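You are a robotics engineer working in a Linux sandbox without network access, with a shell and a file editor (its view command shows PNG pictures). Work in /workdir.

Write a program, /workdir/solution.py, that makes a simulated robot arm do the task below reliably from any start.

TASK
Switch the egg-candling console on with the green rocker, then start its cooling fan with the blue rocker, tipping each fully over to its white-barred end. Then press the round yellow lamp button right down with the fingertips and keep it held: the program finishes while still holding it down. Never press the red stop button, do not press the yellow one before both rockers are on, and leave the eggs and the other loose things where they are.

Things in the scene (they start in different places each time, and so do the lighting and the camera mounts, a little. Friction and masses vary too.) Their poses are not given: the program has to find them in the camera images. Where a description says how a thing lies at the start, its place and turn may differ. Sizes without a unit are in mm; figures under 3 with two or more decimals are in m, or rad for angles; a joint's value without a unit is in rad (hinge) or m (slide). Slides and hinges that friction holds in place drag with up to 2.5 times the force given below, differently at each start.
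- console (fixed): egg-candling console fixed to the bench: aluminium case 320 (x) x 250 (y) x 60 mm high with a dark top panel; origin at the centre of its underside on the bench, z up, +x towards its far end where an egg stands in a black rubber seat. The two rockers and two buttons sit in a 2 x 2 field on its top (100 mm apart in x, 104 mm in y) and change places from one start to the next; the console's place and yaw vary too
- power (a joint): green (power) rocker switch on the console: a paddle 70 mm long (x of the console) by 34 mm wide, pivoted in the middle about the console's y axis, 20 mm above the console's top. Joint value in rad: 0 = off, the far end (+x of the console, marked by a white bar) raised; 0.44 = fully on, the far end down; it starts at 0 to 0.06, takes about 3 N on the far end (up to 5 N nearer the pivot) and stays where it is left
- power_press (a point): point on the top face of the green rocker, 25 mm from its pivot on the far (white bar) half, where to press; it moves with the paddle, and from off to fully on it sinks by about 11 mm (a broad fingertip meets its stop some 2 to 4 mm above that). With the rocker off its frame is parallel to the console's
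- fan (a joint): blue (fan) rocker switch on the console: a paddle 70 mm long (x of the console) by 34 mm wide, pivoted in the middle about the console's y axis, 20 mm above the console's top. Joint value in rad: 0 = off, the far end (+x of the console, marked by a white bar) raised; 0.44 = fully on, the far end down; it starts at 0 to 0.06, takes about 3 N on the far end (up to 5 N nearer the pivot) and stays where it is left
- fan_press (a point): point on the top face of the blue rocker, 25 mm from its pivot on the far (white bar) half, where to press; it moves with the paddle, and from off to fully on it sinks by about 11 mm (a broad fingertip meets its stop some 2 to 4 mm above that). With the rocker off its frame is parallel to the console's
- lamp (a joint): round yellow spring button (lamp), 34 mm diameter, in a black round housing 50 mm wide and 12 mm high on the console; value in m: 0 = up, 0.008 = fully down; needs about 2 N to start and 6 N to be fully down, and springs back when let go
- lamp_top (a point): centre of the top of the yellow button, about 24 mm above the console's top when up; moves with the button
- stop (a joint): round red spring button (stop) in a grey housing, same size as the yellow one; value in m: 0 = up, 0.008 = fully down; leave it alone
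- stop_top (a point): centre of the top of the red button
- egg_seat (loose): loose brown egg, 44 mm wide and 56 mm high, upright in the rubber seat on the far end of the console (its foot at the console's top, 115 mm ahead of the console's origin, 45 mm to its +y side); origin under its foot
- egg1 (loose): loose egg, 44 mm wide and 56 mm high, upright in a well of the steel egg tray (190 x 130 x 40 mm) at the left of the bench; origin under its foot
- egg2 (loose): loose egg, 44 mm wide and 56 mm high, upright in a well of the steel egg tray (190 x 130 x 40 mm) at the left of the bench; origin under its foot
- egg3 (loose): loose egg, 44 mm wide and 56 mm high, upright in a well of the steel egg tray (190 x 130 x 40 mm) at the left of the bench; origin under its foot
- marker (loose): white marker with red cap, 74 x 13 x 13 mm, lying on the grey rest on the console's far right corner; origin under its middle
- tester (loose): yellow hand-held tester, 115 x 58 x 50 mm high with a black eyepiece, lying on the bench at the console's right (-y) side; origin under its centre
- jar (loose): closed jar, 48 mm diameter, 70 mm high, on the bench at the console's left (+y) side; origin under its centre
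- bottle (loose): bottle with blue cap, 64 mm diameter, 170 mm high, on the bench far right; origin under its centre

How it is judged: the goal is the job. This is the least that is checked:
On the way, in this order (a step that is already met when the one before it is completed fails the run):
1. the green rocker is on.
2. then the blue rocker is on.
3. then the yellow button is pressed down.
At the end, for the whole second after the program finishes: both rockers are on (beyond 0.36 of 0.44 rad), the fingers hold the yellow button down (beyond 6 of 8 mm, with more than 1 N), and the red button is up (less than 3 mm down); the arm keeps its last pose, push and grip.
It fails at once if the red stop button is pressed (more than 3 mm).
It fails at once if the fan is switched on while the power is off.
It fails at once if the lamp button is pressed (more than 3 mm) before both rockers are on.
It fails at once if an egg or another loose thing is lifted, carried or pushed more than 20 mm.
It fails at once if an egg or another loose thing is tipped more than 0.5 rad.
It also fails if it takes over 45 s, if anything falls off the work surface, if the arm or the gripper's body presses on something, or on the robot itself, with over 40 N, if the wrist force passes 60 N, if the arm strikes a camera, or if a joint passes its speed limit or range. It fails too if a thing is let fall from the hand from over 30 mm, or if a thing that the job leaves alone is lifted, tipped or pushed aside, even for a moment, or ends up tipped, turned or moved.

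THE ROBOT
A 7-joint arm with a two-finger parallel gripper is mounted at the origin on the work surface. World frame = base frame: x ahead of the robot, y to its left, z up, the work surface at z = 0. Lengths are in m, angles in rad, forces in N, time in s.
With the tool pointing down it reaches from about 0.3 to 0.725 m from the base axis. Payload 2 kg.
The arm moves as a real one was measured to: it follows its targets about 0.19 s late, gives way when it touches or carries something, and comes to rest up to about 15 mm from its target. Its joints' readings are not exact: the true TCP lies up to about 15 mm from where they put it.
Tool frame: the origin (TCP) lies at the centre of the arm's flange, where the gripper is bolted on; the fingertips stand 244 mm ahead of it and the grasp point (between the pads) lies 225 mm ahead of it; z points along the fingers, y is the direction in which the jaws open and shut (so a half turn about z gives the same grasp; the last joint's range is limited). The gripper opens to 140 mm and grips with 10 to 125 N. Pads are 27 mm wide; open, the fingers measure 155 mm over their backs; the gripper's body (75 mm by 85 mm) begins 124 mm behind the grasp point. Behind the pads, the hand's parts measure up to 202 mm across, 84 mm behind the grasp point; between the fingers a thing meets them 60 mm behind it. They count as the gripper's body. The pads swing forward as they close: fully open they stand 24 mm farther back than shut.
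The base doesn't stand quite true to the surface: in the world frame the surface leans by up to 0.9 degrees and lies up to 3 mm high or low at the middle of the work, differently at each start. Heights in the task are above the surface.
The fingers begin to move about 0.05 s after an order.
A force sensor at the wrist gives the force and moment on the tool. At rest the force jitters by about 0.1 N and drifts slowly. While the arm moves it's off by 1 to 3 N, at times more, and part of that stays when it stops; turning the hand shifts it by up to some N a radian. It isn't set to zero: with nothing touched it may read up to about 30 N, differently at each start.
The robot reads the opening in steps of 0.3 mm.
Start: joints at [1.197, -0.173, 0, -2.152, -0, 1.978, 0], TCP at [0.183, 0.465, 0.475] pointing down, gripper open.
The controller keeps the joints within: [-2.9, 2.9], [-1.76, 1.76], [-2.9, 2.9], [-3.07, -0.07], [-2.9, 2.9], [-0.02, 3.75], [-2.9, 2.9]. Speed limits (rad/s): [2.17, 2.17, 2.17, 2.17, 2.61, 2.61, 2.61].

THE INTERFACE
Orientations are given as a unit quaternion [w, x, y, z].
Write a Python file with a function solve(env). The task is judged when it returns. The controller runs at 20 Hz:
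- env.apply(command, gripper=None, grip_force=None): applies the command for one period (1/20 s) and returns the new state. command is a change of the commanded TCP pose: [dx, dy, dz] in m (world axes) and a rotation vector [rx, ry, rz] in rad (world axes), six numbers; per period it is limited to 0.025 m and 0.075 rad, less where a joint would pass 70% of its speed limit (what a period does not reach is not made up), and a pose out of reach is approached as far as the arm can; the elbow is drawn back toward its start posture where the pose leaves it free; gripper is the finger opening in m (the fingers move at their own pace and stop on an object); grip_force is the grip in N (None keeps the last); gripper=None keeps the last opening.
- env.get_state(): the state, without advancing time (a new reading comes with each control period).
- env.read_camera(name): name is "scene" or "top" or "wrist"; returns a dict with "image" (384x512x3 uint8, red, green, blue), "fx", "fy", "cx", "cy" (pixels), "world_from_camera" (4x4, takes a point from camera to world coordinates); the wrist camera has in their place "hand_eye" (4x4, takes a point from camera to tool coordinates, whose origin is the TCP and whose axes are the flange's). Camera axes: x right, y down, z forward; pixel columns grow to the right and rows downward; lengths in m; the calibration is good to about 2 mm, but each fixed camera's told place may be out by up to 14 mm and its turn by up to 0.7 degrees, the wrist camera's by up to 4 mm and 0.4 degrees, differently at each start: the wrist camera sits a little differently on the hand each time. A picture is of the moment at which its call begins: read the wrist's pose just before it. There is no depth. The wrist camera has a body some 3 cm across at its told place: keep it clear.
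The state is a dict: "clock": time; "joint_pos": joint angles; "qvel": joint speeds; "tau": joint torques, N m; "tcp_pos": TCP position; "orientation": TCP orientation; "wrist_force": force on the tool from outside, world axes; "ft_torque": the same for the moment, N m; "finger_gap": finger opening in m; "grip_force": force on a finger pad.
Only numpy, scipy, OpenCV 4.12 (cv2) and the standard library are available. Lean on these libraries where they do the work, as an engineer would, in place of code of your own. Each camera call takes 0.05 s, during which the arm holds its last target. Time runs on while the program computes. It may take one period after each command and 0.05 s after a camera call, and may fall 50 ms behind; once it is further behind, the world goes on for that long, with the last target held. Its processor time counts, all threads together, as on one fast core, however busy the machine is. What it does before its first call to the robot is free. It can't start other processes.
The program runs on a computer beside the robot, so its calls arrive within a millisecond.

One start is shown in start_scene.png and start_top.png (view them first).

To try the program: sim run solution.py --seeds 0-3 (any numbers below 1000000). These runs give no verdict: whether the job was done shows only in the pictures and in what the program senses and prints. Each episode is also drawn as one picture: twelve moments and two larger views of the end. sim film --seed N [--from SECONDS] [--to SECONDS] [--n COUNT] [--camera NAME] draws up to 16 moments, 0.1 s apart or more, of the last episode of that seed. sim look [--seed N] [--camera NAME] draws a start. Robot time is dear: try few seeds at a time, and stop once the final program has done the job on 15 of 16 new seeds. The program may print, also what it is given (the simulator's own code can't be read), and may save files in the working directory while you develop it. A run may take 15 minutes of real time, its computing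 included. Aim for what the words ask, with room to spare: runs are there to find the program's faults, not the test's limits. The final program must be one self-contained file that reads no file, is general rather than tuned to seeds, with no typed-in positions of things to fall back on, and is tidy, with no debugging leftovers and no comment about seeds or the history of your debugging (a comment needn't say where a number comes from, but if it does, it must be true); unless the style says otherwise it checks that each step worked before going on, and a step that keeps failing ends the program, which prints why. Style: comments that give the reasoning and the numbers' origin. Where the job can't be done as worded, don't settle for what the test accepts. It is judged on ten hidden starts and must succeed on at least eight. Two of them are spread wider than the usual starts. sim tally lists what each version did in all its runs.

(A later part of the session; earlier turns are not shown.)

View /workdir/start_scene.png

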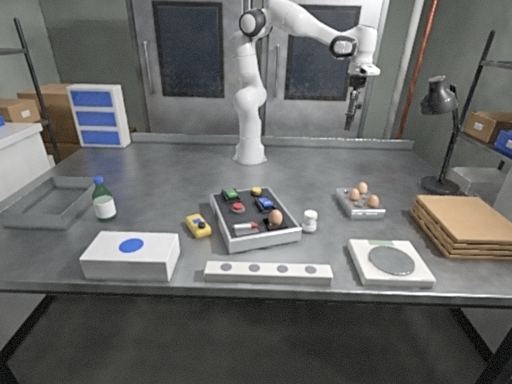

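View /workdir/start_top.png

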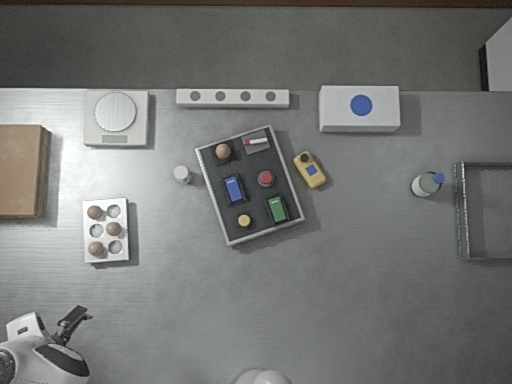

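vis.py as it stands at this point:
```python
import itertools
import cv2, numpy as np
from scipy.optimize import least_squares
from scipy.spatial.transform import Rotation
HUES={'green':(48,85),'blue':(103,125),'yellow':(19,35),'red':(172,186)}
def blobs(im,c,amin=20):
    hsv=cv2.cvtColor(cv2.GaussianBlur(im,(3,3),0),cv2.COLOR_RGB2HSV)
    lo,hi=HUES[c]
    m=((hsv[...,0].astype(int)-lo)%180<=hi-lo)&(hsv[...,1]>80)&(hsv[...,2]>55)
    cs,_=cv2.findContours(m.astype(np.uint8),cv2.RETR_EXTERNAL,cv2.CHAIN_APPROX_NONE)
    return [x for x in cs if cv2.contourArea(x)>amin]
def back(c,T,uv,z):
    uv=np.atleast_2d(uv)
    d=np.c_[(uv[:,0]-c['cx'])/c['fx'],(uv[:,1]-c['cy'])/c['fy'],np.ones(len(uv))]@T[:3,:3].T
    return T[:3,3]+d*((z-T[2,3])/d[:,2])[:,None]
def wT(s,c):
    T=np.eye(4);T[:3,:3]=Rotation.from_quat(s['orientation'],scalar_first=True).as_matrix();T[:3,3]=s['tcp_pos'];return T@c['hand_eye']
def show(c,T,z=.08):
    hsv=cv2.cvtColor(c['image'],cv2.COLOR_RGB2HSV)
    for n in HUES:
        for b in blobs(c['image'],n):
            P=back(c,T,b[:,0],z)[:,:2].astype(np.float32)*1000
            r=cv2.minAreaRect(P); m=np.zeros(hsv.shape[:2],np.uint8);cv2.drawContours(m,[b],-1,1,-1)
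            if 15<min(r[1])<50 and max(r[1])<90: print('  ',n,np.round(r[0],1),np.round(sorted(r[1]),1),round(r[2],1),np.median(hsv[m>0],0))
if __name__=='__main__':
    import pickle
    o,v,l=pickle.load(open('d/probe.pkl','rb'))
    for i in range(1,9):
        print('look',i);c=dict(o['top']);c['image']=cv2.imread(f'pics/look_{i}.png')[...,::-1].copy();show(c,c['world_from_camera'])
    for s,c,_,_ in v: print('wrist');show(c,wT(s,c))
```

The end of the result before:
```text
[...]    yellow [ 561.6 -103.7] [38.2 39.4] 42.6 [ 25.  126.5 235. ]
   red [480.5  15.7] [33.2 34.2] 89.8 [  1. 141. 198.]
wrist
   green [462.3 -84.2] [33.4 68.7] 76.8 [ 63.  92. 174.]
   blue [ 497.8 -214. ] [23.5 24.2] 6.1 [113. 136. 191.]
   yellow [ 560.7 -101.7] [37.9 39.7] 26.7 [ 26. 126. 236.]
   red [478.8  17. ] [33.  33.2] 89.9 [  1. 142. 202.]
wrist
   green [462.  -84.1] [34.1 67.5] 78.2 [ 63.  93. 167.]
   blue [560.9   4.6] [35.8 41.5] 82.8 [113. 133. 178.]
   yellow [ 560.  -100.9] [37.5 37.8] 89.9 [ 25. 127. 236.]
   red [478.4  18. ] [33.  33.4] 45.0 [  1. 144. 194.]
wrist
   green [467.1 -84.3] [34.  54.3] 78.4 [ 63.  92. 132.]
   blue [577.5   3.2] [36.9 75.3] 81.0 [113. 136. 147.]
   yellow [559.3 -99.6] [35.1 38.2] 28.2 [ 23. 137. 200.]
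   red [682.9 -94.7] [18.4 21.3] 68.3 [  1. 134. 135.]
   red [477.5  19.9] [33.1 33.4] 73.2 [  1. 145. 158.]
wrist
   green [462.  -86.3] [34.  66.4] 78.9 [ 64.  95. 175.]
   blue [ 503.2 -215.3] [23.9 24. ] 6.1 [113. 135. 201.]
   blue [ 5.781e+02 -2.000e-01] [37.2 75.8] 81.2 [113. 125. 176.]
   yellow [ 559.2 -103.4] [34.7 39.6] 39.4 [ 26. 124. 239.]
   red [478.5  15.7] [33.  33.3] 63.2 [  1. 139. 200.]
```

```bash
cd /workdir; sed -i 's/hsv\[...,1\]>80)&(hsv\[...,2\]>55)/hsv[...,1]>55)\&(np.ptp(cv2.GaussianBlur(im,(3,3),0),axis=2)>22)/' vis.py; python3 vis.py | cut -c1-90; python3 -c "
import pickle,cv2,numpy as np
np.set_printoptions(linewidth=200)
o,v,l=pickle.load(open('d/probe.pkl','rb'))
im=v[2][1]['image']
print(im[75,108:190:2].T); print(im[15:145:3,150].T)
"
```

```text
look 1
   green [576.   92.9] [34.6 61. ] 87.3 [ 65.  67. 144.]
   blue [ 622.9 -524.6] [31.2 34.6] 0.8 [111. 105. 136.]
   blue [ 678.8 -171.7] [21.7 22.1] 0.9 [111. 108. 137.]
   blue [681.3  90.5] [40.2 79. ] 1.1 [112. 103. 154.]
   yellow [578.1 -12.4] [33.6 37.1] 0.7 [ 28.   70.  194.5]
   red [679.6 -14.4] [33.9 34.8] 0.7 [  0. 102. 166.]
look 2
   green [458.7 -75.3] [31.8 53.9] 80.0 [ 66.  75. 111.]
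   blue [ 504.5 -224.9] [18.2 21.4] 0.8 [114. 110. 111.]
   blue [580.9  11.9] [40.4 76.8] 80.4 [114. 108. 117.]
   blue [ 678.5 -460.7] [30.9 32.3] 87.9 [113.  103.5 122. ]
   yellow [563.8 -91.7] [33.5 37. ] 0.2 [ 24.   78.5 155. ]
   red [481.3  27.4] [30.2 33.2] 0.8 [  0.  98. 114.]
look 3
   green [580.5  74.9] [35.5 62. ] 27.2 [ 65.  72. 144.]
   blue [494.1  32.4] [39.1 73.2] 27.2 [113.   90.5 138. ]
   blue [ 642.3 -569. ] [31.4 34.6] 0.8 [112.   99.5 135.5]
   blue [ 691.3 -162.5] [17.5 18.1] 45.9 [113.   95.5 118. ]
   yellow [632.5 -16.4] [34.4 36.9] 0.8 [ 22.  78. 179.]
   red [540.4 -61.3] [33.4 33.8] 0.4 [  0.   94.5 136. ]
   red [724.7  59.5] [17.1 20.6] 19.8 [  1.   78.  121.5]
look 4
   green [453.4  61. ] [32.3 54.9] 64.5 [ 65.  71. 128.]
   blue [ 494.  -123.5] [18.2 18.4] 89.9 [112.  97. 119.]
   blue [503.9 151.6] [39.3 75.7] 65.1 [112. 101. 133.]
   blue [ 607.9 -565.4] [30.7 32. ] 87.2 [112.  98. 134.]
   yellow [594.9 109.9] [33.6 37.2] 1.2 [ 23.  75. 173.]
   red [550.   14.7] [33.4 36.8] 0.8 [  0.   96.  136.5]
   red [674.  -12.2] [15.5 17.7] 45.1 [  0.  81. 125.]
look 5
   green [662.5  46.5] [37.  73.8] 81.6 [ 66.  77. 136.]
   blue [562.1  62.4] [42.8 79.3] 81.0 [113.  116.  135.5]
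   blue [ 649.  -514.1] [32.5 33. ] 63.1 [113.  99. 120.]
   blue [ 665.4 -119.2] [21.6 22.1] 90.0 [113. 109. 122.]
   yellow [578.6 165.9] [34.4 39.3] 45.8 [ 24.   74.5 184. ]
   red [677.1 148.8] [33.9 34.8] 1.5 [  0.  100.5 149. ]
   red [787.1  53.7] [16.1 18.7] 0.9 [  0.  85. 123.]
look 6
   green [ 502.3 -125.2] [28.5 53.8] 75.8 [ 66.  71. 106.]
   blue [ 588.5 -302.5] [15.3 18.7] 88.8 [114.   98.   88.5]
   blue [ 607.6 -148.9] [35.5 73.4] 76.1 [113.  92. 104.]
   blue [ 719.9 -470.1] [31.9 34.7] 0.9 [113.  97. 110.]
   yellow [631.4 -45.6] [31.2 33.8] 0.8 [ 25.  71. 142.]
   red [532.1 -23.4] [30.4 30.6] 0.6 [179.  96. 109.]
look 7
   green [518.2  82.8] [37.8 65.8] 69.6 [ 66.   72.5 155. ]
   blue [ 527. -201.] [21.3 21.8] 45.3 [113. 110. 142.]
   blue [618.1  45.7] [44.5 82. ] 69.3 [113. 111. 155.]
   blue [ 688.  -566.2] [34.8 37.8] 0.9 [112. 105. 149.]
   yellow [578.7 -53.5] [36.6 37.2] 0.4 [ 25.   71.  194.5]
   red [486.5 -17.8] [36.2 36.4] 0.7 [  0.  96. 163.]
   red [702.5 -68.3] [15.9 18.6] 0.9 [179.   88.  122.5]
look 8
   green [577.1  52.6] [35.9 70.8] 7.9 [ 65.  73. 130.]
   blue [477.5  37. ] [40.1 76. ] 8.9 [113. 104. 128.]
   blue [ 636.7 -197.5] [18.5 19. ] 89.5 [112. 109.  99.]
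   blue [ 654.4 -535.5] [31.4 35. ] 0.9 [112.  100.5 109. ]
   yellow [594.4 -51. ] [35.9 37.1] 26.8 [ 27.   72.5 161. ]
   red [493.2 -67.6] [33.3 36.4] 0.3 [  0. 102. 136.]
wrist
   green [463.2 -87.7] [36.3 72. ] 78.8 [ 63.  93. 170.]
   blue [556.6   2.6] [29.2 37.6] 77.0 [113. 121. 173.]
   blue [ 499.5 -221.3] [25.1 25.1] 6.2 [113. 134. 193.]
   yellow [ 561.9 -104. ] [36.9 38.6] 42.6 [ 25. 127. 235.]
   red [480.3  15.4] [35.4 35.7] 45.5 [  1. 139. 197.]
wrist
   green [462.2 -86.2] [36.5 72.6] 78.3 [ 63.  91. 174.]
   blue [ 497.6 -213.8] [23.8 24.9] 6.2 [113. 136. 191.]
   yellow [ 560.5 -101.6] [36.2 40.3] 44.3 [ 26. 126. 236.]
   red [478.8  17. ] [34.6 34.8] 89.8 [  1. 141. 201.]
wrist
   green [461.7 -85.3] [36.3 70.9] 78.1 [ 63.  92. 166.]
   blue [561.3   4.4] [36.  41.9] 82.3 [113. 133. 178.]
   yellow [ 559.9 -100.9] [37.4 38. ] 87.0 [ 25. 128. 236.]
   red [478.4  18. ] [34.3 35. ] 89.6 [  1. 143. 194.]
wrist
   green [467.8 -85.5] [35.8 55.2] 78.4 [ 63.  91. 132.]
   blue [577.6   3.3] [36.7 75.4] 80.8 [113. 136. 147.]
   yellow [559.4 -99.2] [34.4 38.9] 28.2 [ 23. 137. 200.]
   yellow [ 519.2 -161.7] [30.2 44.2] 21.5 [ 23. 116.  94.]
   red [683.5 -95. ] [19.1 21.9] 71.3 [  1. 133. 135.]
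   red [477.4  19.5] [34.3 34.4] 28.2 [  1. 144. 158.]
wrist
   green [461.9 -87.4] [36.2 70.4] 78.3 [ 64.  95. 174.]
   blue [ 503.1 -215.3] [24.5 24.7] 5.9 [113. 135. 200.]
   blue [ 5.783e+02 -5.000e-01] [36.8 76. ] 81.8 [113. 125. 176.]
   yellow [ 559.2 -103.6] [34.8 39.2] 39.8 [ 26. 124. 239.]
   red [478.5  15.7] [34.5 34.6] 63.1 [  1. 138. 199.]
[[ 83  68 111  87  90  81  98   1  70 124 113 111 108 107 106 106 107 106 105 104 102 105 105 106 107 105 103 104 107 102 104 108  43  20  32  85  88  86  85  78  21]
 [ 84  69 111  86  88  80  99  12 101 175 173 173 169 169 168 169 169 168 167 166 164 167 167 168 169 167 165 166 168 163 162 157  75  35  37  86  87  85  84  77  21]
 [ 88  71 110  84  86  78  95   0  73 129 120 118 114 114 113 114 114 113 113 111 109 113 112 114 114 113 110 111 114 109 111 114  47  21  31  83  84  83  82  76  20]]
[[184 161 137  74  67  63  38 102  98 103 102 101 104 101 103 101 103 105 108 107 105 105 107 106 108 109 108 107 109 109 109 108 109 221 237 111 108 109 113  83  55  61  75  59]
 [184 161 136  73  66  64  55 151 157 163 163 162 166 162 164 163 165 167 170 169 167 168 169 168 170 170 170 169 170 170 171 170 164 244 254 161 170 173 172 112  59  60  74  59]
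 [183 160 135  71  64  60  37 108 106 110 109 108 111 108 110 108 111 112 116 114 113 113 114 113 115 116 115 114 115 115 116 115 114 221 235 115 115 117 119  83  52  58  72  60]]
```

```bash
cd /workdir; cat > v1.py <<'E'
import itertools, pickle
from collections import deque
import cv2, numpy as np
from scipy.optimize import least_squares
from scipy.spatial.transform import Rotation
np.set_printoptions(precision=4,suppress=True,linewidth=160)
DT=.05; TIP=np.array([0,0,.244]); UP=np.array([0,0,1.])
COL={'green':(48,85,42),'blue':(103,125,62),'yellow':(17,36,45),'red':(172,186,58)}
LOG=[];PICS=[]
class View:
    def __init__(s,shot,T):
        s.image=shot['image']; s.T=T; s.f=np.array([shot['fx'],shot['fy']]); s.c=np.array([shot['cx'],shot['cy']])
        sm=cv2.GaussianBlur(s.image,(3,3),0); s.hsv=cv2.cvtColor(sm,cv2.COLOR_RGB2HSV)
    def project(s,P):
        q=(P-s.T[:3,3])@s.T[:3,:3]; return q[...,:2]/q[...,2:]*s.f+s.c
    def back(s,uv,z):
        uv=np.atleast_2d(uv); d=np.c_[(uv-s.c)/s.f,np.ones(len(uv))]@s.T[:3,:3].T
        return s.T[:3,3]+d*((z-s.T[2,3])/d[:,2])[:,None]
    def blobs(s,col,z):
        lo,hi,sat=COL[col]
        m=cv2.inRange(s.hsv,(lo,sat,60),(hi,255,255))|cv2.inRange(s.hsv,(0,sat,60),(hi-180,255,255))
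        out=[]
        for c in cv2.findContours(m,cv2.RETR_EXTERNAL,cv2.CHAIN_APPROX_NONE)[0]:
            if len(c)<16: continue
            h=cv2.convexHull(c); P=s.back(h[:,0],z)[:,:2].astype(np.float32)*1000
            ctr,(a,b),ang=cv2.minAreaRect(P)
            if a<b: a,b,ang=b,a,ang+90
            ok=(24<b<52 and 50<a<92) if col in('green','blue') else (24<b and a<50)
            if ok:
                M=cv2.moments(P); xy=np.array([M['m10'],M['m01']])/M['m00']/1000
                out.append((np.r_[xy,z],np.radians(ang)))
        return out
def rz(y): return Rotation.from_euler('z',y)
def field(view,z):
    best=None
    G=np.array([[-.05,-.052,0],[-.05,.052,0],[.05,-.052,0],[.05,.052,0]])
    for combo in itertools.product(*[view.blobs(c,z) for c in COL]):
        P=np.array([b[0] for b in combo]); yaw=np.angle(sum(np.exp(2j*b[1]) for b in combo[:2]))/2
        L=rz(-yaw).apply(P-P.mean(0)); idx=2*(L[:,0]>0)+(L[:,1]>0)
        if len(set(idx))<4: continue
        e=np.linalg.norm(L-G[idx],axis=1).max()
        if e<.02 and (best is None or e<best[0]): best=(e,P,yaw,G[idx])
    e,P,yaw,slots=best
    uv=view.project(P); slots=slots+np.array([0,0,-.002,-.002])[:,None]*UP
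    fit=least_squares(lambda x:(view.project(x[:3]+rz(x[3]).apply(slots))-uv).ravel(),np.r_[P.mean(0),yaw])
    print('field',e,fit.x,np.abs(fit.fun).max())
    return dict(zip(COL,fit.x[:3]+rz(fit.x[3]).apply(slots))),fit.x[3]
class Arm:
    def __init__(s,env):
        s.env=env; s.state=env.get_state(); s.R=s.rot(); s.ref=s.tip(); s.past=deque([s.ref]*4,maxlen=4); s.gap=None; s.tag=''
    def rot(s): return Rotation.from_quat(s.state['orientation'],scalar_first=True)
    def tip(s): return s.state['tcp_pos']+s.rot().apply(TIP)
    def step(s,ref,R=None,gain=(.1,.1,.1)):
        R=s.R if R is None else R
        d=ref-s.ref-(R.apply(TIP)-s.R.apply(TIP))+np.array(gain)*(s.past[0]-s.tip())
        s.state=s.env.apply(np.r_[d,(R*s.R.inv()).as_rotvec()],gripper=s.gap)
        s.ref,s.R=ref,R; s.past.append(ref)
        LOG.append((s.tag,s.state['clock'],ref.copy(),s.tip(),np.array(s.state['wrist_force']),d,s.state))
    def move(s,goal,yaw=None,speed=.2,gain=(.1,.1,.1)):
        p0,R0=s.ref,s.R; rv=np.zeros(3) if yaw is None else (rz(yaw)*Rotation.from_euler('x',np.pi)*R0.inv()).as_rotvec()
        n=int(np.ceil(max(.6,np.linalg.norm(goal-p0)/speed,np.linalg.norm(rv)/.6)/DT))
        for i in range(1,n+1):
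            u=i/n;u=u*u*(3-2*u); s.step(p0+u*(goal-p0),Rotation.from_rotvec(u*rv)*R0,gain)
    def settle(s,tol=.002):
        rec=deque(maxlen=4)
        for i in range(30):
            s.step(s.ref); rec.append(s.tip())
            if i>=5 and np.linalg.norm(s.tip()-s.ref)<tol and np.linalg.norm(rec[0]-rec[-1])<.0007: break
        print(' settle',s.tag,i,s.tip()-s.ref,round(s.state['clock'],2))
    def look(s):
        s.state=s.env.get_state(); shot=s.env.read_camera('wrist'); T=np.eye(4);T[:3,:3]=s.rot().as_matrix();T[:3,3]=s.state['tcp_pos']
        v=View(shot,T@shot['hand_eye']); PICS.append((s.tag,shot,v.T)); return v
    def press(s,F,floor):
        z=[]
        for _ in range(4): s.step(s.ref); z.append(s.state['wrist_force'])
        z=np.mean(z,0); touched=False
        while s.tip()[2]>floor and s.ref[2]>floor-.04:
            f=(s.state['wrist_force']-z)[2]
            if f>F: break
            touched|=f>3
            s.step(s.ref-UP*.001,gain=(0,0,0) if touched else (.1,.1,0))
        for _ in range(10): s.step(s.ref,gain=(0,0,0))
        print(' press',s.tip(),s.ref,s.state['wrist_force']-z)
def solve(env):
    arm=Arm(env)
    try:
        shot=env.read_camera('top'); PICS.append(('top',shot,shot['world_from_camera']))
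        C,yaw=field(View(shot,shot['world_from_camera']),.08)
        c=np.mean(list(C.values()),0); arm.tag='survey'
        arm.move(np.r_[c[:2],.25],yaw); arm.settle(.005)
        C,yaw=field(arm.look(),.08); arm.gap=0.; ax=rz(yaw).apply([1,0,0]); PICS.append(('C',C,yaw))
        for n in('green','blue','yellow'):
            arm.tag=n+' look'; L=C[n]+ax*(.045 if n!='yellow' else .03)+UP*.05
            arm.move(L,yaw,.12); arm.settle(); v=arm.look()
            b=min(v.blobs(n,C[n][2]),key=lambda b:np.linalg.norm(b[0]-C[n]))[0]; print(n,C[n],b-C[n],arm.state['finger_gap'])
            P=b+ax*(.032 if n!='yellow' else 0)
            arm.tag=n+' hover'; arm.move(P+UP*.025); arm.settle()
            arm.tag=n+' press'; arm.press(18 if n!='yellow' else 12,b[2]-.015)
            arm.look()
            if n=='yellow': break
            arm.tag=n+' lift'; arm.move(P+UP*.03,gain=(0,0,0)); arm.move(L); arm.settle(); arm.look()
    finally:
        import os
        k=len([f for f in os.listdir('d') if f.startswith('r')])
        pickle.dump((LOG,PICS),open(f'd/r{k}.pkl','wb'))
E
sim run v1.py --seeds 1-2; ls d
```

```text
seed 1: ran (36.5 s)
  peaks (forces smoothed over 0.04 s; joint_speed as a share of its limit): {'wrist_N': 19.89, 'joint_speed': 0.47}
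  printed:
    field 0.004888227024052498 [ 0.6127  0.0626  0.0635 -0.0546] 0.4788221094337928
     settle survey 29 [0.0018 0.0022 0.0016] 4.5
    field 0.0018201706123568233 [ 0.6332  0.0275  0.084  -0.0617] 0.5571304111725794
     settle green look 29 [0.006  0.0014 0.0004] 7.05
    green [0.5865 0.0825 0.084 ] [-0.0019  0.0027  0.    ] 0.0
     settle green hover 29 [-0.0016 -0.0001  0.0019] 9.2
     press [0.6197 0.0833 0.0801] [0.6166 0.0832 0.044 ] [-4.87   -1.0083 19.1619]
     settle green lift 29 [0.0005 0.0001 0.0017] 15.9
     settle blue look 29 [-0.0027 -0.0001  0.0015] 18.3
    blue [0.6863 0.0763 0.084 ] [-0.0022  0.0032  0.    ] 0.0
     settle blue hover 29 [-0.0021 -0.0002  0.0004] 20.45
     press [0.7174 0.0774 0.0795] [0.7161 0.0776 0.042 ] [-4.6383  0.1658 19.1696]
     settle blue lift 21 [-0.0016 -0.0001  0.0002] 26.85
     settle yellow look 29 [ 0.0015  0.0004 -0.0009] 29.7
    yellow [ 0.5801 -0.0213  0.082 ] [-0.0053  0.0017  0.    ] 0.0
     settle yellow hover 29 [-0.0021  0.0002  0.0016] 31.85
     press [ 0.5749 -0.0197  0.078 ] [ 0.5748 -0.0196  0.055 ] [-3.7967  0.1821 13.763 ]
seed 2: ran (36.05 s)
  peaks (forces smoothed over 0.04 s; joint_speed as a share of its limit): {'wrist_N': 19.9, 'joint_speed': 0.26}
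  printed:
    field 0.0015961071988946703 [ 0.5215 -0.0316  0.0965 -0.1591] 0.17074965922836327
     settle survey 29 [0.0001 0.     0.0007] 4.6
    field 0.0014007379275227994 [ 0.5205 -0.0439  0.0835 -0.1654] 0.7238242390962455
     settle green look 29 [ 0.0028 -0.0006 -0.0015] 7.3
    green [ 0.4626 -0.0869  0.0835] [-0.0015  0.0014  0.    ] 0.0
     settle green hover 29 [-0.002   0.0005 -0.0002] 9.45
     press [ 0.4954 -0.0908  0.0787] [ 0.4927 -0.0908  0.0455] [-4.8882  1.1158 19.4971]
     settle green lift 29 [-0.0001  0.      0.0018] 16.05
     settle blue look 29 [ 0.0012 -0.0009  0.0007] 18.85
    blue [ 0.5784 -0.0008  0.0835] [-0.0006  0.0032  0.    ] -0.0
     settle blue hover 29 [-0.0012 -0.0002  0.0014] 21.0
     press [ 0.6136 -0.003   0.0795] [ 0.6093 -0.0029  0.0485] [-4.4508 -0.3962 18.8599]
     settle blue lift 27 [ 0.0013 -0.0001  0.0015] 27.35
     settle yellow look 29 [-0.0044  0.002   0.0012] 29.8
    yellow [ 0.5613 -0.1034  0.0815] [-0.0021  0.0008  0.    ] -0.0
     settle yellow hover 15 [0.0001 0.0004 0.0012] 31.25
     press [ 0.5591 -0.1023  0.0764] [ 0.5592 -0.1026  0.0515] [-4.3995  0.6314 13.0414]
seed 1 drawn, picture: /workdir/pics/film_3_1.png
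seed 2 drawn, picture: /workdir/pics/film_3_2.png
2 run
probe.pkl
r0.pkl
r1.pkl
```

```bash
cd /workdir; python3 -c "
import pickle,cv2,numpy as np
np.set_printoptions(precision=1,suppress=True,linewidth=200)
L,P=pickle.load(open('d/r0.pkl','rb'))
I=[p[1]['image'] for p in P if p[0] not in('top','C')]
cv2.imwrite('m.png',np.vstack([np.hstack(I[k:k+3]) for k in (0,3,6)])[...,::-1])
for t,c,ref,tip,f,d,s in L[::2]:
  if t.startswith('green') or t in('yellow press','yellow hover'): print(t,round(c,2),ref*1e3,(tip-ref)*1e3,round(tip[2]*1e3,1),f-L[100][4])
"
```

View /workdir/m.png

View /workdir/pics/film_3_1.png

```text
green look 4.65 [613.2  63.1 246.8] [-0.4  0.9  4.2] 251.0 [ 0.3  0.1 -1.5]
green look 4.75 [614.6  64.4 237.9] [-2.9 -0.6 12.2] 250.1 [ 0.4  0.9 -1. ]
green look 4.85 [616.7  66.3 224.9] [-7.6 -2.3 21.9] 246.8 [ 1.1  0.7 -0.4]
green look 4.95 [619.3  68.6 209.2] [-13.1  -3.8  30.9] 240.1 [-0.8 -0.4 -1. ]
green look 5.05 [622.1  71.2 192. ] [-15.5  -4.7  37.1] 229.0 [-1.6  0.4 -0.6]
green look 5.15 [624.8  73.7 174.8] [-15.6  -5.4  38.3] 213.1 [0. 0. 0.]
green look 5.25 [627.4  76.  159. ] [-14.3  -5.7  34.6] 193.6 [-0.2  1.6 -3.2]
green look 5.35 [629.5  77.9 146. ] [-12.1  -5.6  26.9] 172.9 [-0.4 -1.1 -1.3]
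green look 5.45 [630.9  79.2 137.2] [-9.4 -5.  16.4] 153.6 [ 0.7  0.7 -2.5]
green look 5.55 [631.4  79.7 134. ] [-6.5 -3.8  3.9] 137.9 [ 1.6  0.4 -1.5]
green look 5.65 [631.4  79.7 134. ] [-4.8 -2.6 -6.7] 127.3 [ 0.9  0.9 -3.4]
green look 5.75 [631.4  79.7 134. ] [ -4.6  -1.7 -11.1] 122.8 [ 0.4  1.5 -2.3]
green look 5.85 [631.4  79.7 134. ] [ -3.7  -1.1 -10.5] 123.4 [-0.3  0.6 -1.6]
green look 5.95 [631.4  79.7 134. ] [-0.9 -0.3 -7.9] 126.0 [-0.8  1.  -1.9]
green look 6.05 [631.4  79.7 134. ] [ 1.9  0.4 -5.2] 128.8 [ 0.5  0.2 -0.6]
green look 6.15 [631.4  79.7 134. ] [ 3.9  1.1 -3.2] 130.7 [ 0.1  1.  -1.4]
green look 6.25 [631.4  79.7 134. ] [ 4.9  1.5 -2.2] 131.7 [-0.2  1.2 -1. ]
green look 6.35 [631.4  79.7 134. ] [ 5.2  1.8 -2. ] 131.9 [-0.5  0.7 -1.7]
green look 6.45 [631.4  79.7 134. ] [ 5.1  1.9 -2.1] 131.9 [-0.4  0.8 -1.5]
green look 6.55 [631.4  79.7 134. ] [ 5.1  1.9 -2.1] 131.8 [-0.3  1.  -1.5]
green look 6.65 [631.4  79.7 134. ] [ 5.1  1.9 -2.1] 131.8 [-0.3  0.8 -1.6]
green look 6.75 [631.4  79.7 134. ] [ 5.2  1.9 -1.8] 132.1 [-0.   0.9 -1.5]
green look 6.85 [631.4  79.7 134. ] [ 5.4  1.8 -1.2] 132.8 [-0.1  1.1 -1.7]
green look 6.95 [631.4  79.7 134. ] [ 5.7  1.6 -0.4] 133.5 [-0.3  1.1 -1.4]
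green look 7.05 [631.4  79.7 134. ] [6.  1.4 0.4] 134.3 [ 0.6  0.6 -1.6]
green hover 7.2 [630.3  80.  132.1] [6.6 0.8 2.9] 135.0 [-0.1  0.6 -1.5]
green hover 7.3 [627.6  80.6 127.5] [ 8.  -0.   7.1] 134.6 [ 0.1 -0.1 -1.5]
green hover 7.4 [624.   81.5 121.5] [ 7.8 -1.  10.9] 132.4 [ 0.3 -0.1 -0.8]
green hover 7.5 [620.4  82.3 115.4] [ 5.5 -1.7 12.7] 128.1 [ 0.   0.3 -0. ]
green hover 7.6 [617.7  83.  110.8] [ 3.4 -1.7 11.4] 122.2 [ 0.1  0.7 -1.5]
green hover 7.7 [616.6  83.2 109. ] [ 0.3 -1.1  6.5] 115.5 [-0.1  0.1 -1.1]
green hover 7.8 [616.6  83.2 109. ] [-3.  -0.3  0.9] 109.8 [-0.7  0.5 -0.5]
green hover 7.9 [616.6  83.2 109. ] [-4.9  0.1 -2.1] 106.8 [-0.2  0.6 -1.7]
green hover 8.0 [616.6  83.2 109. ] [-5.2  0.1 -2.6] 106.3 [ 0.2  0.6 -1.1]
green hover 8.1 [616.6  83.2 109. ] [-4.9 -0.1 -2.1] 106.9 [-0.   0.6 -0.9]
green hover 8.2 [616.6  83.2 109. ] [-4.6 -0.3 -1.3] 107.7 [ 0.4  1.1 -1.4]
green hover 8.3 [616.6  83.2 109. ] [-4.4 -0.5 -0.7] 108.2 [-0.1  0.8 -0.8]
green hover 8.4 [616.6  83.2 109. ] [-4.3 -0.6 -0.6] 108.4 [ 0.3  0.6 -1. ]
green hover 8.5 [616.6  83.2 109. ] [-4.3 -0.5 -0.6] 108.4 [ 0.4  0.6 -1.1]
green hover 8.6 [616.6  83.2 109. ] [-4.3 -0.5 -0.6] 108.4 [-0.1  0.8 -1.3]
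green hover 8.7 [616.6  83.2 109. ] [-4.2 -0.4 -0.5] 108.4 [-0.1  0.6 -1.3]
green hover 8.8 [616.6  83.2 109. ] [-3.8 -0.3 -0.1] 108.8 [-0.   0.6 -1.4]
green hover 8.9 [616.6  83.2 109. ] [-3.2 -0.2  0.5] 109.4 [-0.3  0.6 -1.3]
green hover 9.0 [616.6  83.2 109. ] [-2.5 -0.2  1.1] 110.0 [-0.1  0.6 -1.4]
green hover 9.1 [616.6  83.2 109. ] [-1.9 -0.1  1.5] 110.5 [-0.   0.5 -1.4]
green hover 9.2 [616.6  83.2 109. ] [-1.6 -0.1  1.9] 110.8 [ 0.2  0.6 -1.1]
green press 9.3 [616.6  83.2 109. ] [-1.4 -0.1  2. ] 110.9 [ 0.1  0.7 -1.1]
green press 9.4 [616.6  83.2 109. ] [-1.4 -0.1  2. ] 111.0 [ 0.   0.6 -1.4]
green press 9.5 [616.6  83.2 107. ] [-1.4 -0.1  4. ] 111.0 [ 0.   0.8 -1.3]
green press 9.6 [616.6  83.2 105. ] [-1.4 -0.2  6. ] 110.9 [ 0.1  0.7 -1. ]
green press 9.7 [616.6  83.2 103. ] [-1.6 -0.2  7.5] 110.4 [ 0.2  0.6 -0.8]
green press 9.8 [616.6  83.2 101. ] [-1.7 -0.2  8.2] 109.1 [-0.4  0.3 -0.3]
green press 9.9 [616.6  83.2  99. ] [-1.4 -0.2  8.3] 107.2 [-0.4  0.5 -1.4]
green press 10.0 [616.6  83.2  97. ] [-1.  -0.2  8.1] 105.0 [ 0.2  0.8 -1.7]
green press 10.1 [616.6  83.2  95. ] [-0.6 -0.2  7.9] 102.8 [ 0.6  0.6 -1.4]
green press 10.2 [616.6  83.2  93. ] [-0.2 -0.1  7.8] 100.7 [ 0.6  0.7 -0.6]
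green press 10.3 [616.6  83.2  91. ] [ 0.2 -0.1  7.8] 98.7 [ 0.9  0.1 -1.3]
green press 10.4 [616.6  83.2  89. ] [ 0.6 -0.   7.9] 96.9 [ 0.4  0.7 -1.4]
green press 10.5 [616.6  83.2  87. ] [1.  0.  8.1] 95.1 [ 0.6  0.8 -1.2]
green press 10.6 [616.6  83.2  85. ] [1.3 0.1 8.3] 93.3 [ 0.9  0.8 -1.5]
green press 10.7 [616.6  83.2  83. ] [1.6 0.1 9.1] 92.1 [-0.6  0.5  1.6]
green press 10.8 [616.6  83.2  81. ] [ 1.6  0.1 11.1] 92.1 [-0.7  0.6  1.5]
green press 10.9 [616.6  83.2  79. ] [ 1.6  0.1 13.1] 92.0 [-0.7  0.5  2.4]
green press 11.0 [616.6  83.2  77. ] [ 1.6  0.1 14.8] 91.8 [-0.9  0.1  2.5]
green press 11.1 [616.6  83.2  75. ] [ 1.9  0.1 15.9] 90.8 [-0.9  0.5  2.8]
green press 11.2 [616.6  83.2  73. ] [ 2.2  0.1 16.3] 89.3 [-0.8  0.5  3. ]
green press 11.3 [616.6  83.2  71. ] [ 2.6  0.1 16.4] 87.4 [-1.1  0.6  2.7]
green press 11.4 [616.6  83.2  69. ] [ 2.9  0.  16.5] 85.5 [-0.4  0.3  3.2]
green press 11.5 [616.6  83.2  67. ] [ 3.   0.  17.2] 84.2 [-0.8  0.2  3.8]
green press 11.6 [616.6  83.2  65. ] [ 3.1  0.1 18. ] 83.0 [-1.2  0.6  4.1]
green press 11.7 [616.6  83.2  63. ] [ 3.2  0.1 18.6] 81.6 [-1.2  0.1  3.7]
green press 11.8 [616.6  83.2  61. ] [ 3.2  0.1 19.5] 80.5 [-2.9  0.1  8.1]
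green press 11.9 [616.6  83.2  59. ] [ 3.2  0.1 21.5] 80.5 [-2.3  0.3  8.5]
green press 12.0 [616.6  83.2  57. ] [ 3.2  0.1 23.5] 80.5 [-1.8 -0.3  8.6]
green press 12.1 [616.6  83.2  55. ] [ 3.2  0.1 25.4] 80.4 [-2.3  0.1  9.5]
green press 12.2 [616.6  83.2  53. ] [ 3.2  0.1 27.4] 80.3 [-2.7  0.1 10.7]
green press 12.3 [616.6  83.2  51. ] [ 3.2  0.1 29.3] 80.3 [-3.1  0.1 12.4]
green press 12.4 [616.6  83.2  49. ] [ 3.2  0.1 31.3] 80.2 [-3.4 -0.4 13.6]
green press 12.5 [616.6  83.2  47. ] [ 3.1  0.1 33.2] 80.2 [-3.7 -0.1 14.8]
green press 12.6 [616.6  83.2  45. ] [ 3.1  0.1 35.2] 80.1 [-4.1 -0.3 16.4]
green press 12.7 [616.6  83.2  44. ] [ 3.1  0.1 36.1] 80.1 [-4.5 -0.3 17.7]
green press 12.8 [616.6  83.2  44. ] [ 3.1  0.1 36.1] 80.1 [-4.5 -0.2 18.1]
green press 12.9 [616.6  83.2  44. ] [ 3.1  0.1 36.1] 80.1 [-4.5 -0.1 18. ]
green press 13.0 [616.6  83.2  44. ] [ 3.1  0.1 36.1] 80.1 [-4.6 -0.4 18. ]
green press 13.1 [616.6  83.2  44. ] [ 3.1  0.1 36.1] 80.1 [-4.5 -0.4 18. ]
green lift 13.25 [616.6  83.2  45.3] [ 3.1  0.1 34.7] 80.0 [-4.6 -0.3 18. ]
green lift 13.35 [616.6  83.2  54.9] [ 3.1  0.1 25.2] 80.1 [-4.4 -0.1 17.9]
green lift 13.45 [616.6  83.2  70.3] [ 3.2  0.1 10.1] 80.3 [-3.9 -0.5 12.1]
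green lift 13.55 [616.6  83.2  87.6] [ 3.4  0.1 -6.9] 80.8 [-2.6  0.2  4.1]
green lift 13.65 [616.6  83.2 103. ] [  4.    0.3 -21.4] 81.6 [ 0.3  0.5 -2.5]
green lift 13.75 [616.6  83.2 112.6] [  7.4   0.9 -25.9] 86.7 [ 1.2  0.4 -2. ]
green lift 13.85 [616.8  83.1 114.3] [  9.6   1.6 -17.6] 96.7 [ 0.8  1.2 -3. ]
green lift 13.95 [618.9  82.7 117.1] [ 8.9  2.4 -9.9] 107.2 [-0.4  1.2 -1.1]
green lift 14.05 [622.2  81.9 121.5] [ 5.6  3.  -6.8] 114.7 [ 0.2  0.1 -0.3]
green lift 14.15 [625.8  81.  126.4] [ 1.5  3.1 -6.5] 119.9 [ 0.7  0.7 -0.9]
green lift 14.25 [629.1  80.3 130.8] [-1.4  2.8 -6.4] 124.4 [-0.1  0.3 -0.2]
green lift 14.35 [631.2  79.8 133.6] [-2.1  2.  -4.8] 128.7 [-0.3  0.4 -1. ]
green lift 14.45 [631.4  79.7 134. ] [-0.7  0.9 -1.3] 132.7 [-0.9  1.4 -1.6]
green lift 14.55 [631.4  79.7 134. ] [0.7 0.1 1.4] 135.4 [-0.1  1.  -1.3]
green lift 14.65 [631.4  79.7 134. ] [ 1.2 -0.2  2.3] 136.3 [ 0.2  0.6 -1.2]
green lift 14.75 [631.4  79.7 134. ] [ 1.1 -0.3  2.3] 136.3 [ 0.2  0.7 -1.5]
green lift 14.85 [631.4  79.7 134. ] [ 1.1 -0.3  2.3] 136.3 [-0.   1.  -1.3]
green lift 14.95 [631.4  79.7 134. ] [ 1.1 -0.3  2.3] 136.3 [ 0.1  0.9 -1.5]
green lift 15.05 [631.4  79.7 134. ] [ 1.1 -0.3  2.3] 136.3 [-0.1  1.1 -1.5]
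green lift 15.15 [631.4  79.7 134. ] [ 1.1 -0.2  2.3] 136.3 [-0.   0.6 -1.6]
green lift 15.25 [631.4  79.7 134. ] [ 1.1 -0.1  2.3] 136.3 [ 0.1  1.  -1.7]
green lift 15.35 [631.4  79.7 134. ] [ 1.1 -0.   2.3] 136.3 [ 0.2  0.8 -1.4]
green lift 15.45 [631.4  79.7 134. ] [1.1 0.  2.3] 136.3 [ 0.1  0.6 -1.5]
green lift 15.55 [631.4  79.7 134. ] [1.1 0.1 2.3] 136.3 [ 0.   0.7 -1.5]
green lift 15.65 [631.4  79.7 134. ] [1.1 0.1 2.3] 136.3 [ 0.1  0.7 -1.6]
green lift 15.75 [631.4  79.7 134. ] [1.  0.1 2.2] 136.2 [-0.2  1.  -1.8]
green lift 15.85 [631.4  79.7 134. ] [0.7 0.1 1.9] 135.9 [-0.1  0.9 -1.4]
yellow hover 29.8 [609.4 -23.1 131.5] [ 2.4  0.4 -0.2] 131.2 [-0.   0.5 -1.3]
yellow hover 29.9 [604.5 -22.6 128. ] [ 7.2 -0.1  3.2] 131.3 [ 0.1  0.6 -1.4]
yellow hover 30.0 [596.8 -21.8 122.5] [14.8 -0.7  8.5] 131.0 [ 0.6  0.7 -1.1]
yellow hover 30.1 [588.  -21.  116.4] [21.4 -1.4 11.8] 128.2 [ 0.   1.2 -0.6]
yellow hover 30.2 [580.3 -20.2 110.9] [25.2 -1.7 10.1] 121.0 [ 0.3  1.  -1.7]
yellow hover 30.3 [575.5 -19.7 107.4] [23.1 -1.6  4.3] 111.8 [ 1.   1.3 -1. ]
yellow hover 30.4 [574.8 -19.6 107. ] [15.2 -0.8 -3. ] 103.9 [ 0.7  1.6 -2.5]
yellow hover 30.5 [574.8 -19.6 107. ] [ 7.4 -0.1 -7. ] 100.0 [ 0.5  0.6 -2.3]
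yellow hover 30.6 [574.8 -19.6 107. ] [ 2.1  0.4 -6.7] 100.2 [ 0.5  0.8 -1.6]
yellow hover 30.7 [574.8 -19.6 107. ] [-0.7  0.7 -4.2] 102.8 [-0.4  0.9 -1.6]
yellow hover 30.8 [574.8 -19.6 107. ] [-1.7  0.8 -1.3] 105.7 [-0.1  0.2 -0.5]
yellow hover 30.9 [574.8 -19.6 107. ] [-1.9  0.8  0.8] 107.8 [ 0.   0.4 -0.9]
yellow hover 31.0 [574.8 -19.6 107. ] [-1.9  0.7  1.7] 108.6 [ 0.3  0.4 -1.2]
yellow hover 31.1 [574.8 -19.6 107. ] [-1.9  0.5  1.7] 108.7 [ 0.5  0.5 -1.5]
yellow hover 31.2 [574.8 -19.6 107. ] [-2.   0.4  1.6] 108.6 [ 0.2  0.9 -1.2]
yellow hover 31.3 [574.8 -19.6 107. ] [-2.1  0.3  1.6] 108.5 [ 0.2  0.4 -1.3]
yellow hover 31.4 [574.8 -19.6 107. ] [-2.1  0.2  1.6] 108.5 [ 0.   0.5 -1.4]
yellow hover 31.5 [574.8 -19.6 107. ] [-2.1  0.2  1.6] 108.5 [-0.1  0.4 -1.2]
yellow hover 31.6 [574.8 -19.6 107. ] [-2.1  0.2  1.6] 108.5 [-0.1  0.4 -1.4]
yellow hover 31.7 [574.8 -19.6 107. ] [-2.1  0.2  1.6] 108.5 [-0.1  0.4 -1.2]
yellow hover 31.8 [574.8 -19.6 107. ] [-2.1  0.2  1.6] 108.5 [ 0.   0.6 -1.4]
yellow press 31.9 [574.8 -19.6 107. ] [-2.1  0.2  1.6] 108.5 [-0.   0.3 -1.5]
yellow press 32.0 [574.8 -19.6 107. ] [-2.1  0.2  1.6] 108.5 [ 0.1  0.5 -1.3]
yellow press 32.1 [574.8 -19.6 106. ] [-2.1  0.2  2.6] 108.5 [-0.1  0.5 -1.6]
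yellow press 32.2 [574.8 -19.6 104. ] [-2.1  0.2  4.6] 108.5 [ 0.   0.5 -1.4]
yellow press 32.3 [574.8 -19.6 102. ] [-2.   0.1  6.3] 108.2 [-0.1  0.5 -1.1]
yellow press 32.4 [574.8 -19.6 100. ] [-1.8  0.1  7.2] 107.1 [-0.   0.7 -1.7]
yellow press 32.5 [574.8 -19.6  98. ] [-1.5  0.1  7.3] 105.3 [-0.2  0.7 -1.3]
yellow press 32.6 [574.8 -19.6  96. ] [-1.2  0.   7.1] 103.0 [-0.   0.3 -1.7]
yellow press 32.7 [574.8 -19.6  94. ] [-0.9 -0.   6.8] 100.7 [-0.3  0.6 -1. ]
yellow press 32.8 [574.8 -19.6  92. ] [-0.6 -0.   6.6] 98.6 [-0.1  1.2 -1.1]
yellow press 32.9 [574.8 -19.6  90. ] [-0.3 -0.1  6.5] 96.5 [ 0.2  1.1 -1. ]
yellow press 33.0 [574.8 -19.6  88. ] [-0.1 -0.1  6.6] 94.5 [-0.7  0.9 -0.5]
yellow press 33.1 [574.8 -19.6  86. ] [ 0.  -0.1  6.6] 92.5 [-0.5  0.5 -1.4]
yellow press 33.2 [574.8 -19.6  84. ] [ 0.1 -0.1  6.6] 90.6 [ 0.1  0.4 -1. ]
yellow press 33.3 [574.8 -19.6  82. ] [ 0.2 -0.1  6.6] 88.6 [ 0.4  0.6 -0.7]
yellow press 33.4 [574.8 -19.6  80. ] [ 0.1 -0.1  6.6] 86.6 [-0.4  0.4 -1.4]
yellow press 33.5 [574.8 -19.6  78. ] [ 0.2 -0.1  7.6] 85.5 [-0.8  0.7  0.8]
yellow press 33.6 [574.8 -19.6  76. ] [ 0.1 -0.1  9.2] 85.2 [-1.1  0.7  0.9]
yellow press 33.7 [574.8 -19.6  74. ] [ 0.1 -0.1 10.5] 84.5 [-0.8  1.2  1.6]
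yellow press 33.8 [574.8 -19.6  72. ] [ 0.1 -0.1 11.4] 83.4 [-0.7  0.7  1.8]
yellow press 33.9 [574.8 -19.6  70. ] [ 0.1 -0.1 12.2] 82.2 [-1.1  0.7  2.5]
yellow press 34.0 [574.8 -19.6  68. ] [ 0.1 -0.1 13.1] 81.0 [-1.   0.1  3.2]
yellow press 34.1 [574.8 -19.6  66. ] [ 0.1 -0.  14. ] 80.0 [-1.4  0.8  3.3]
yellow press 34.2 [574.8 -19.6  64. ] [ 0.1 -0.  15. ] 78.9 [-1.7  0.6  4. ]
yellow press 34.3 [574.8 -19.6  62. ] [ 0.1 -0.1 16.2] 78.2 [-3.5  0.7  7.8]
yellow press 34.4 [574.8 -19.6  60. ] [ 0.1 -0.1 18.2] 78.2 [-3.2  0.6  7.8]
yellow press 34.5 [574.8 -19.6  58. ] [ 0.1 -0.1 20.2] 78.1 [-2.7  0.6  8.9]
yellow press 34.6 [574.8 -19.6  56. ] [ 0.1 -0.1 22.1] 78.1 [-3.3  0.7 10.5]
yellow press 34.7 [574.8 -19.6  55. ] [ 0.1 -0.1 23.1] 78.0 [-3.8  0.6 12. ]
yellow press 34.8 [574.8 -19.6  55. ] [ 0.1 -0.1 23.1] 78.0 [-3.9  0.5 12.4]
yellow press 34.9 [574.8 -19.6  55. ] [ 0.1 -0.1 23.1] 78.0 [-4.   0.7 12.4]
yellow press 35.0 [574.8 -19.6  55. ] [ 0.1 -0.1 23.1] 78.0 [-3.9  0.4 12.5]
yellow press 35.1 [574.8 -19.6  55. ] [ 0.1 -0.1 23.1] 78.0 [-4.1  0.7 12.4]
```

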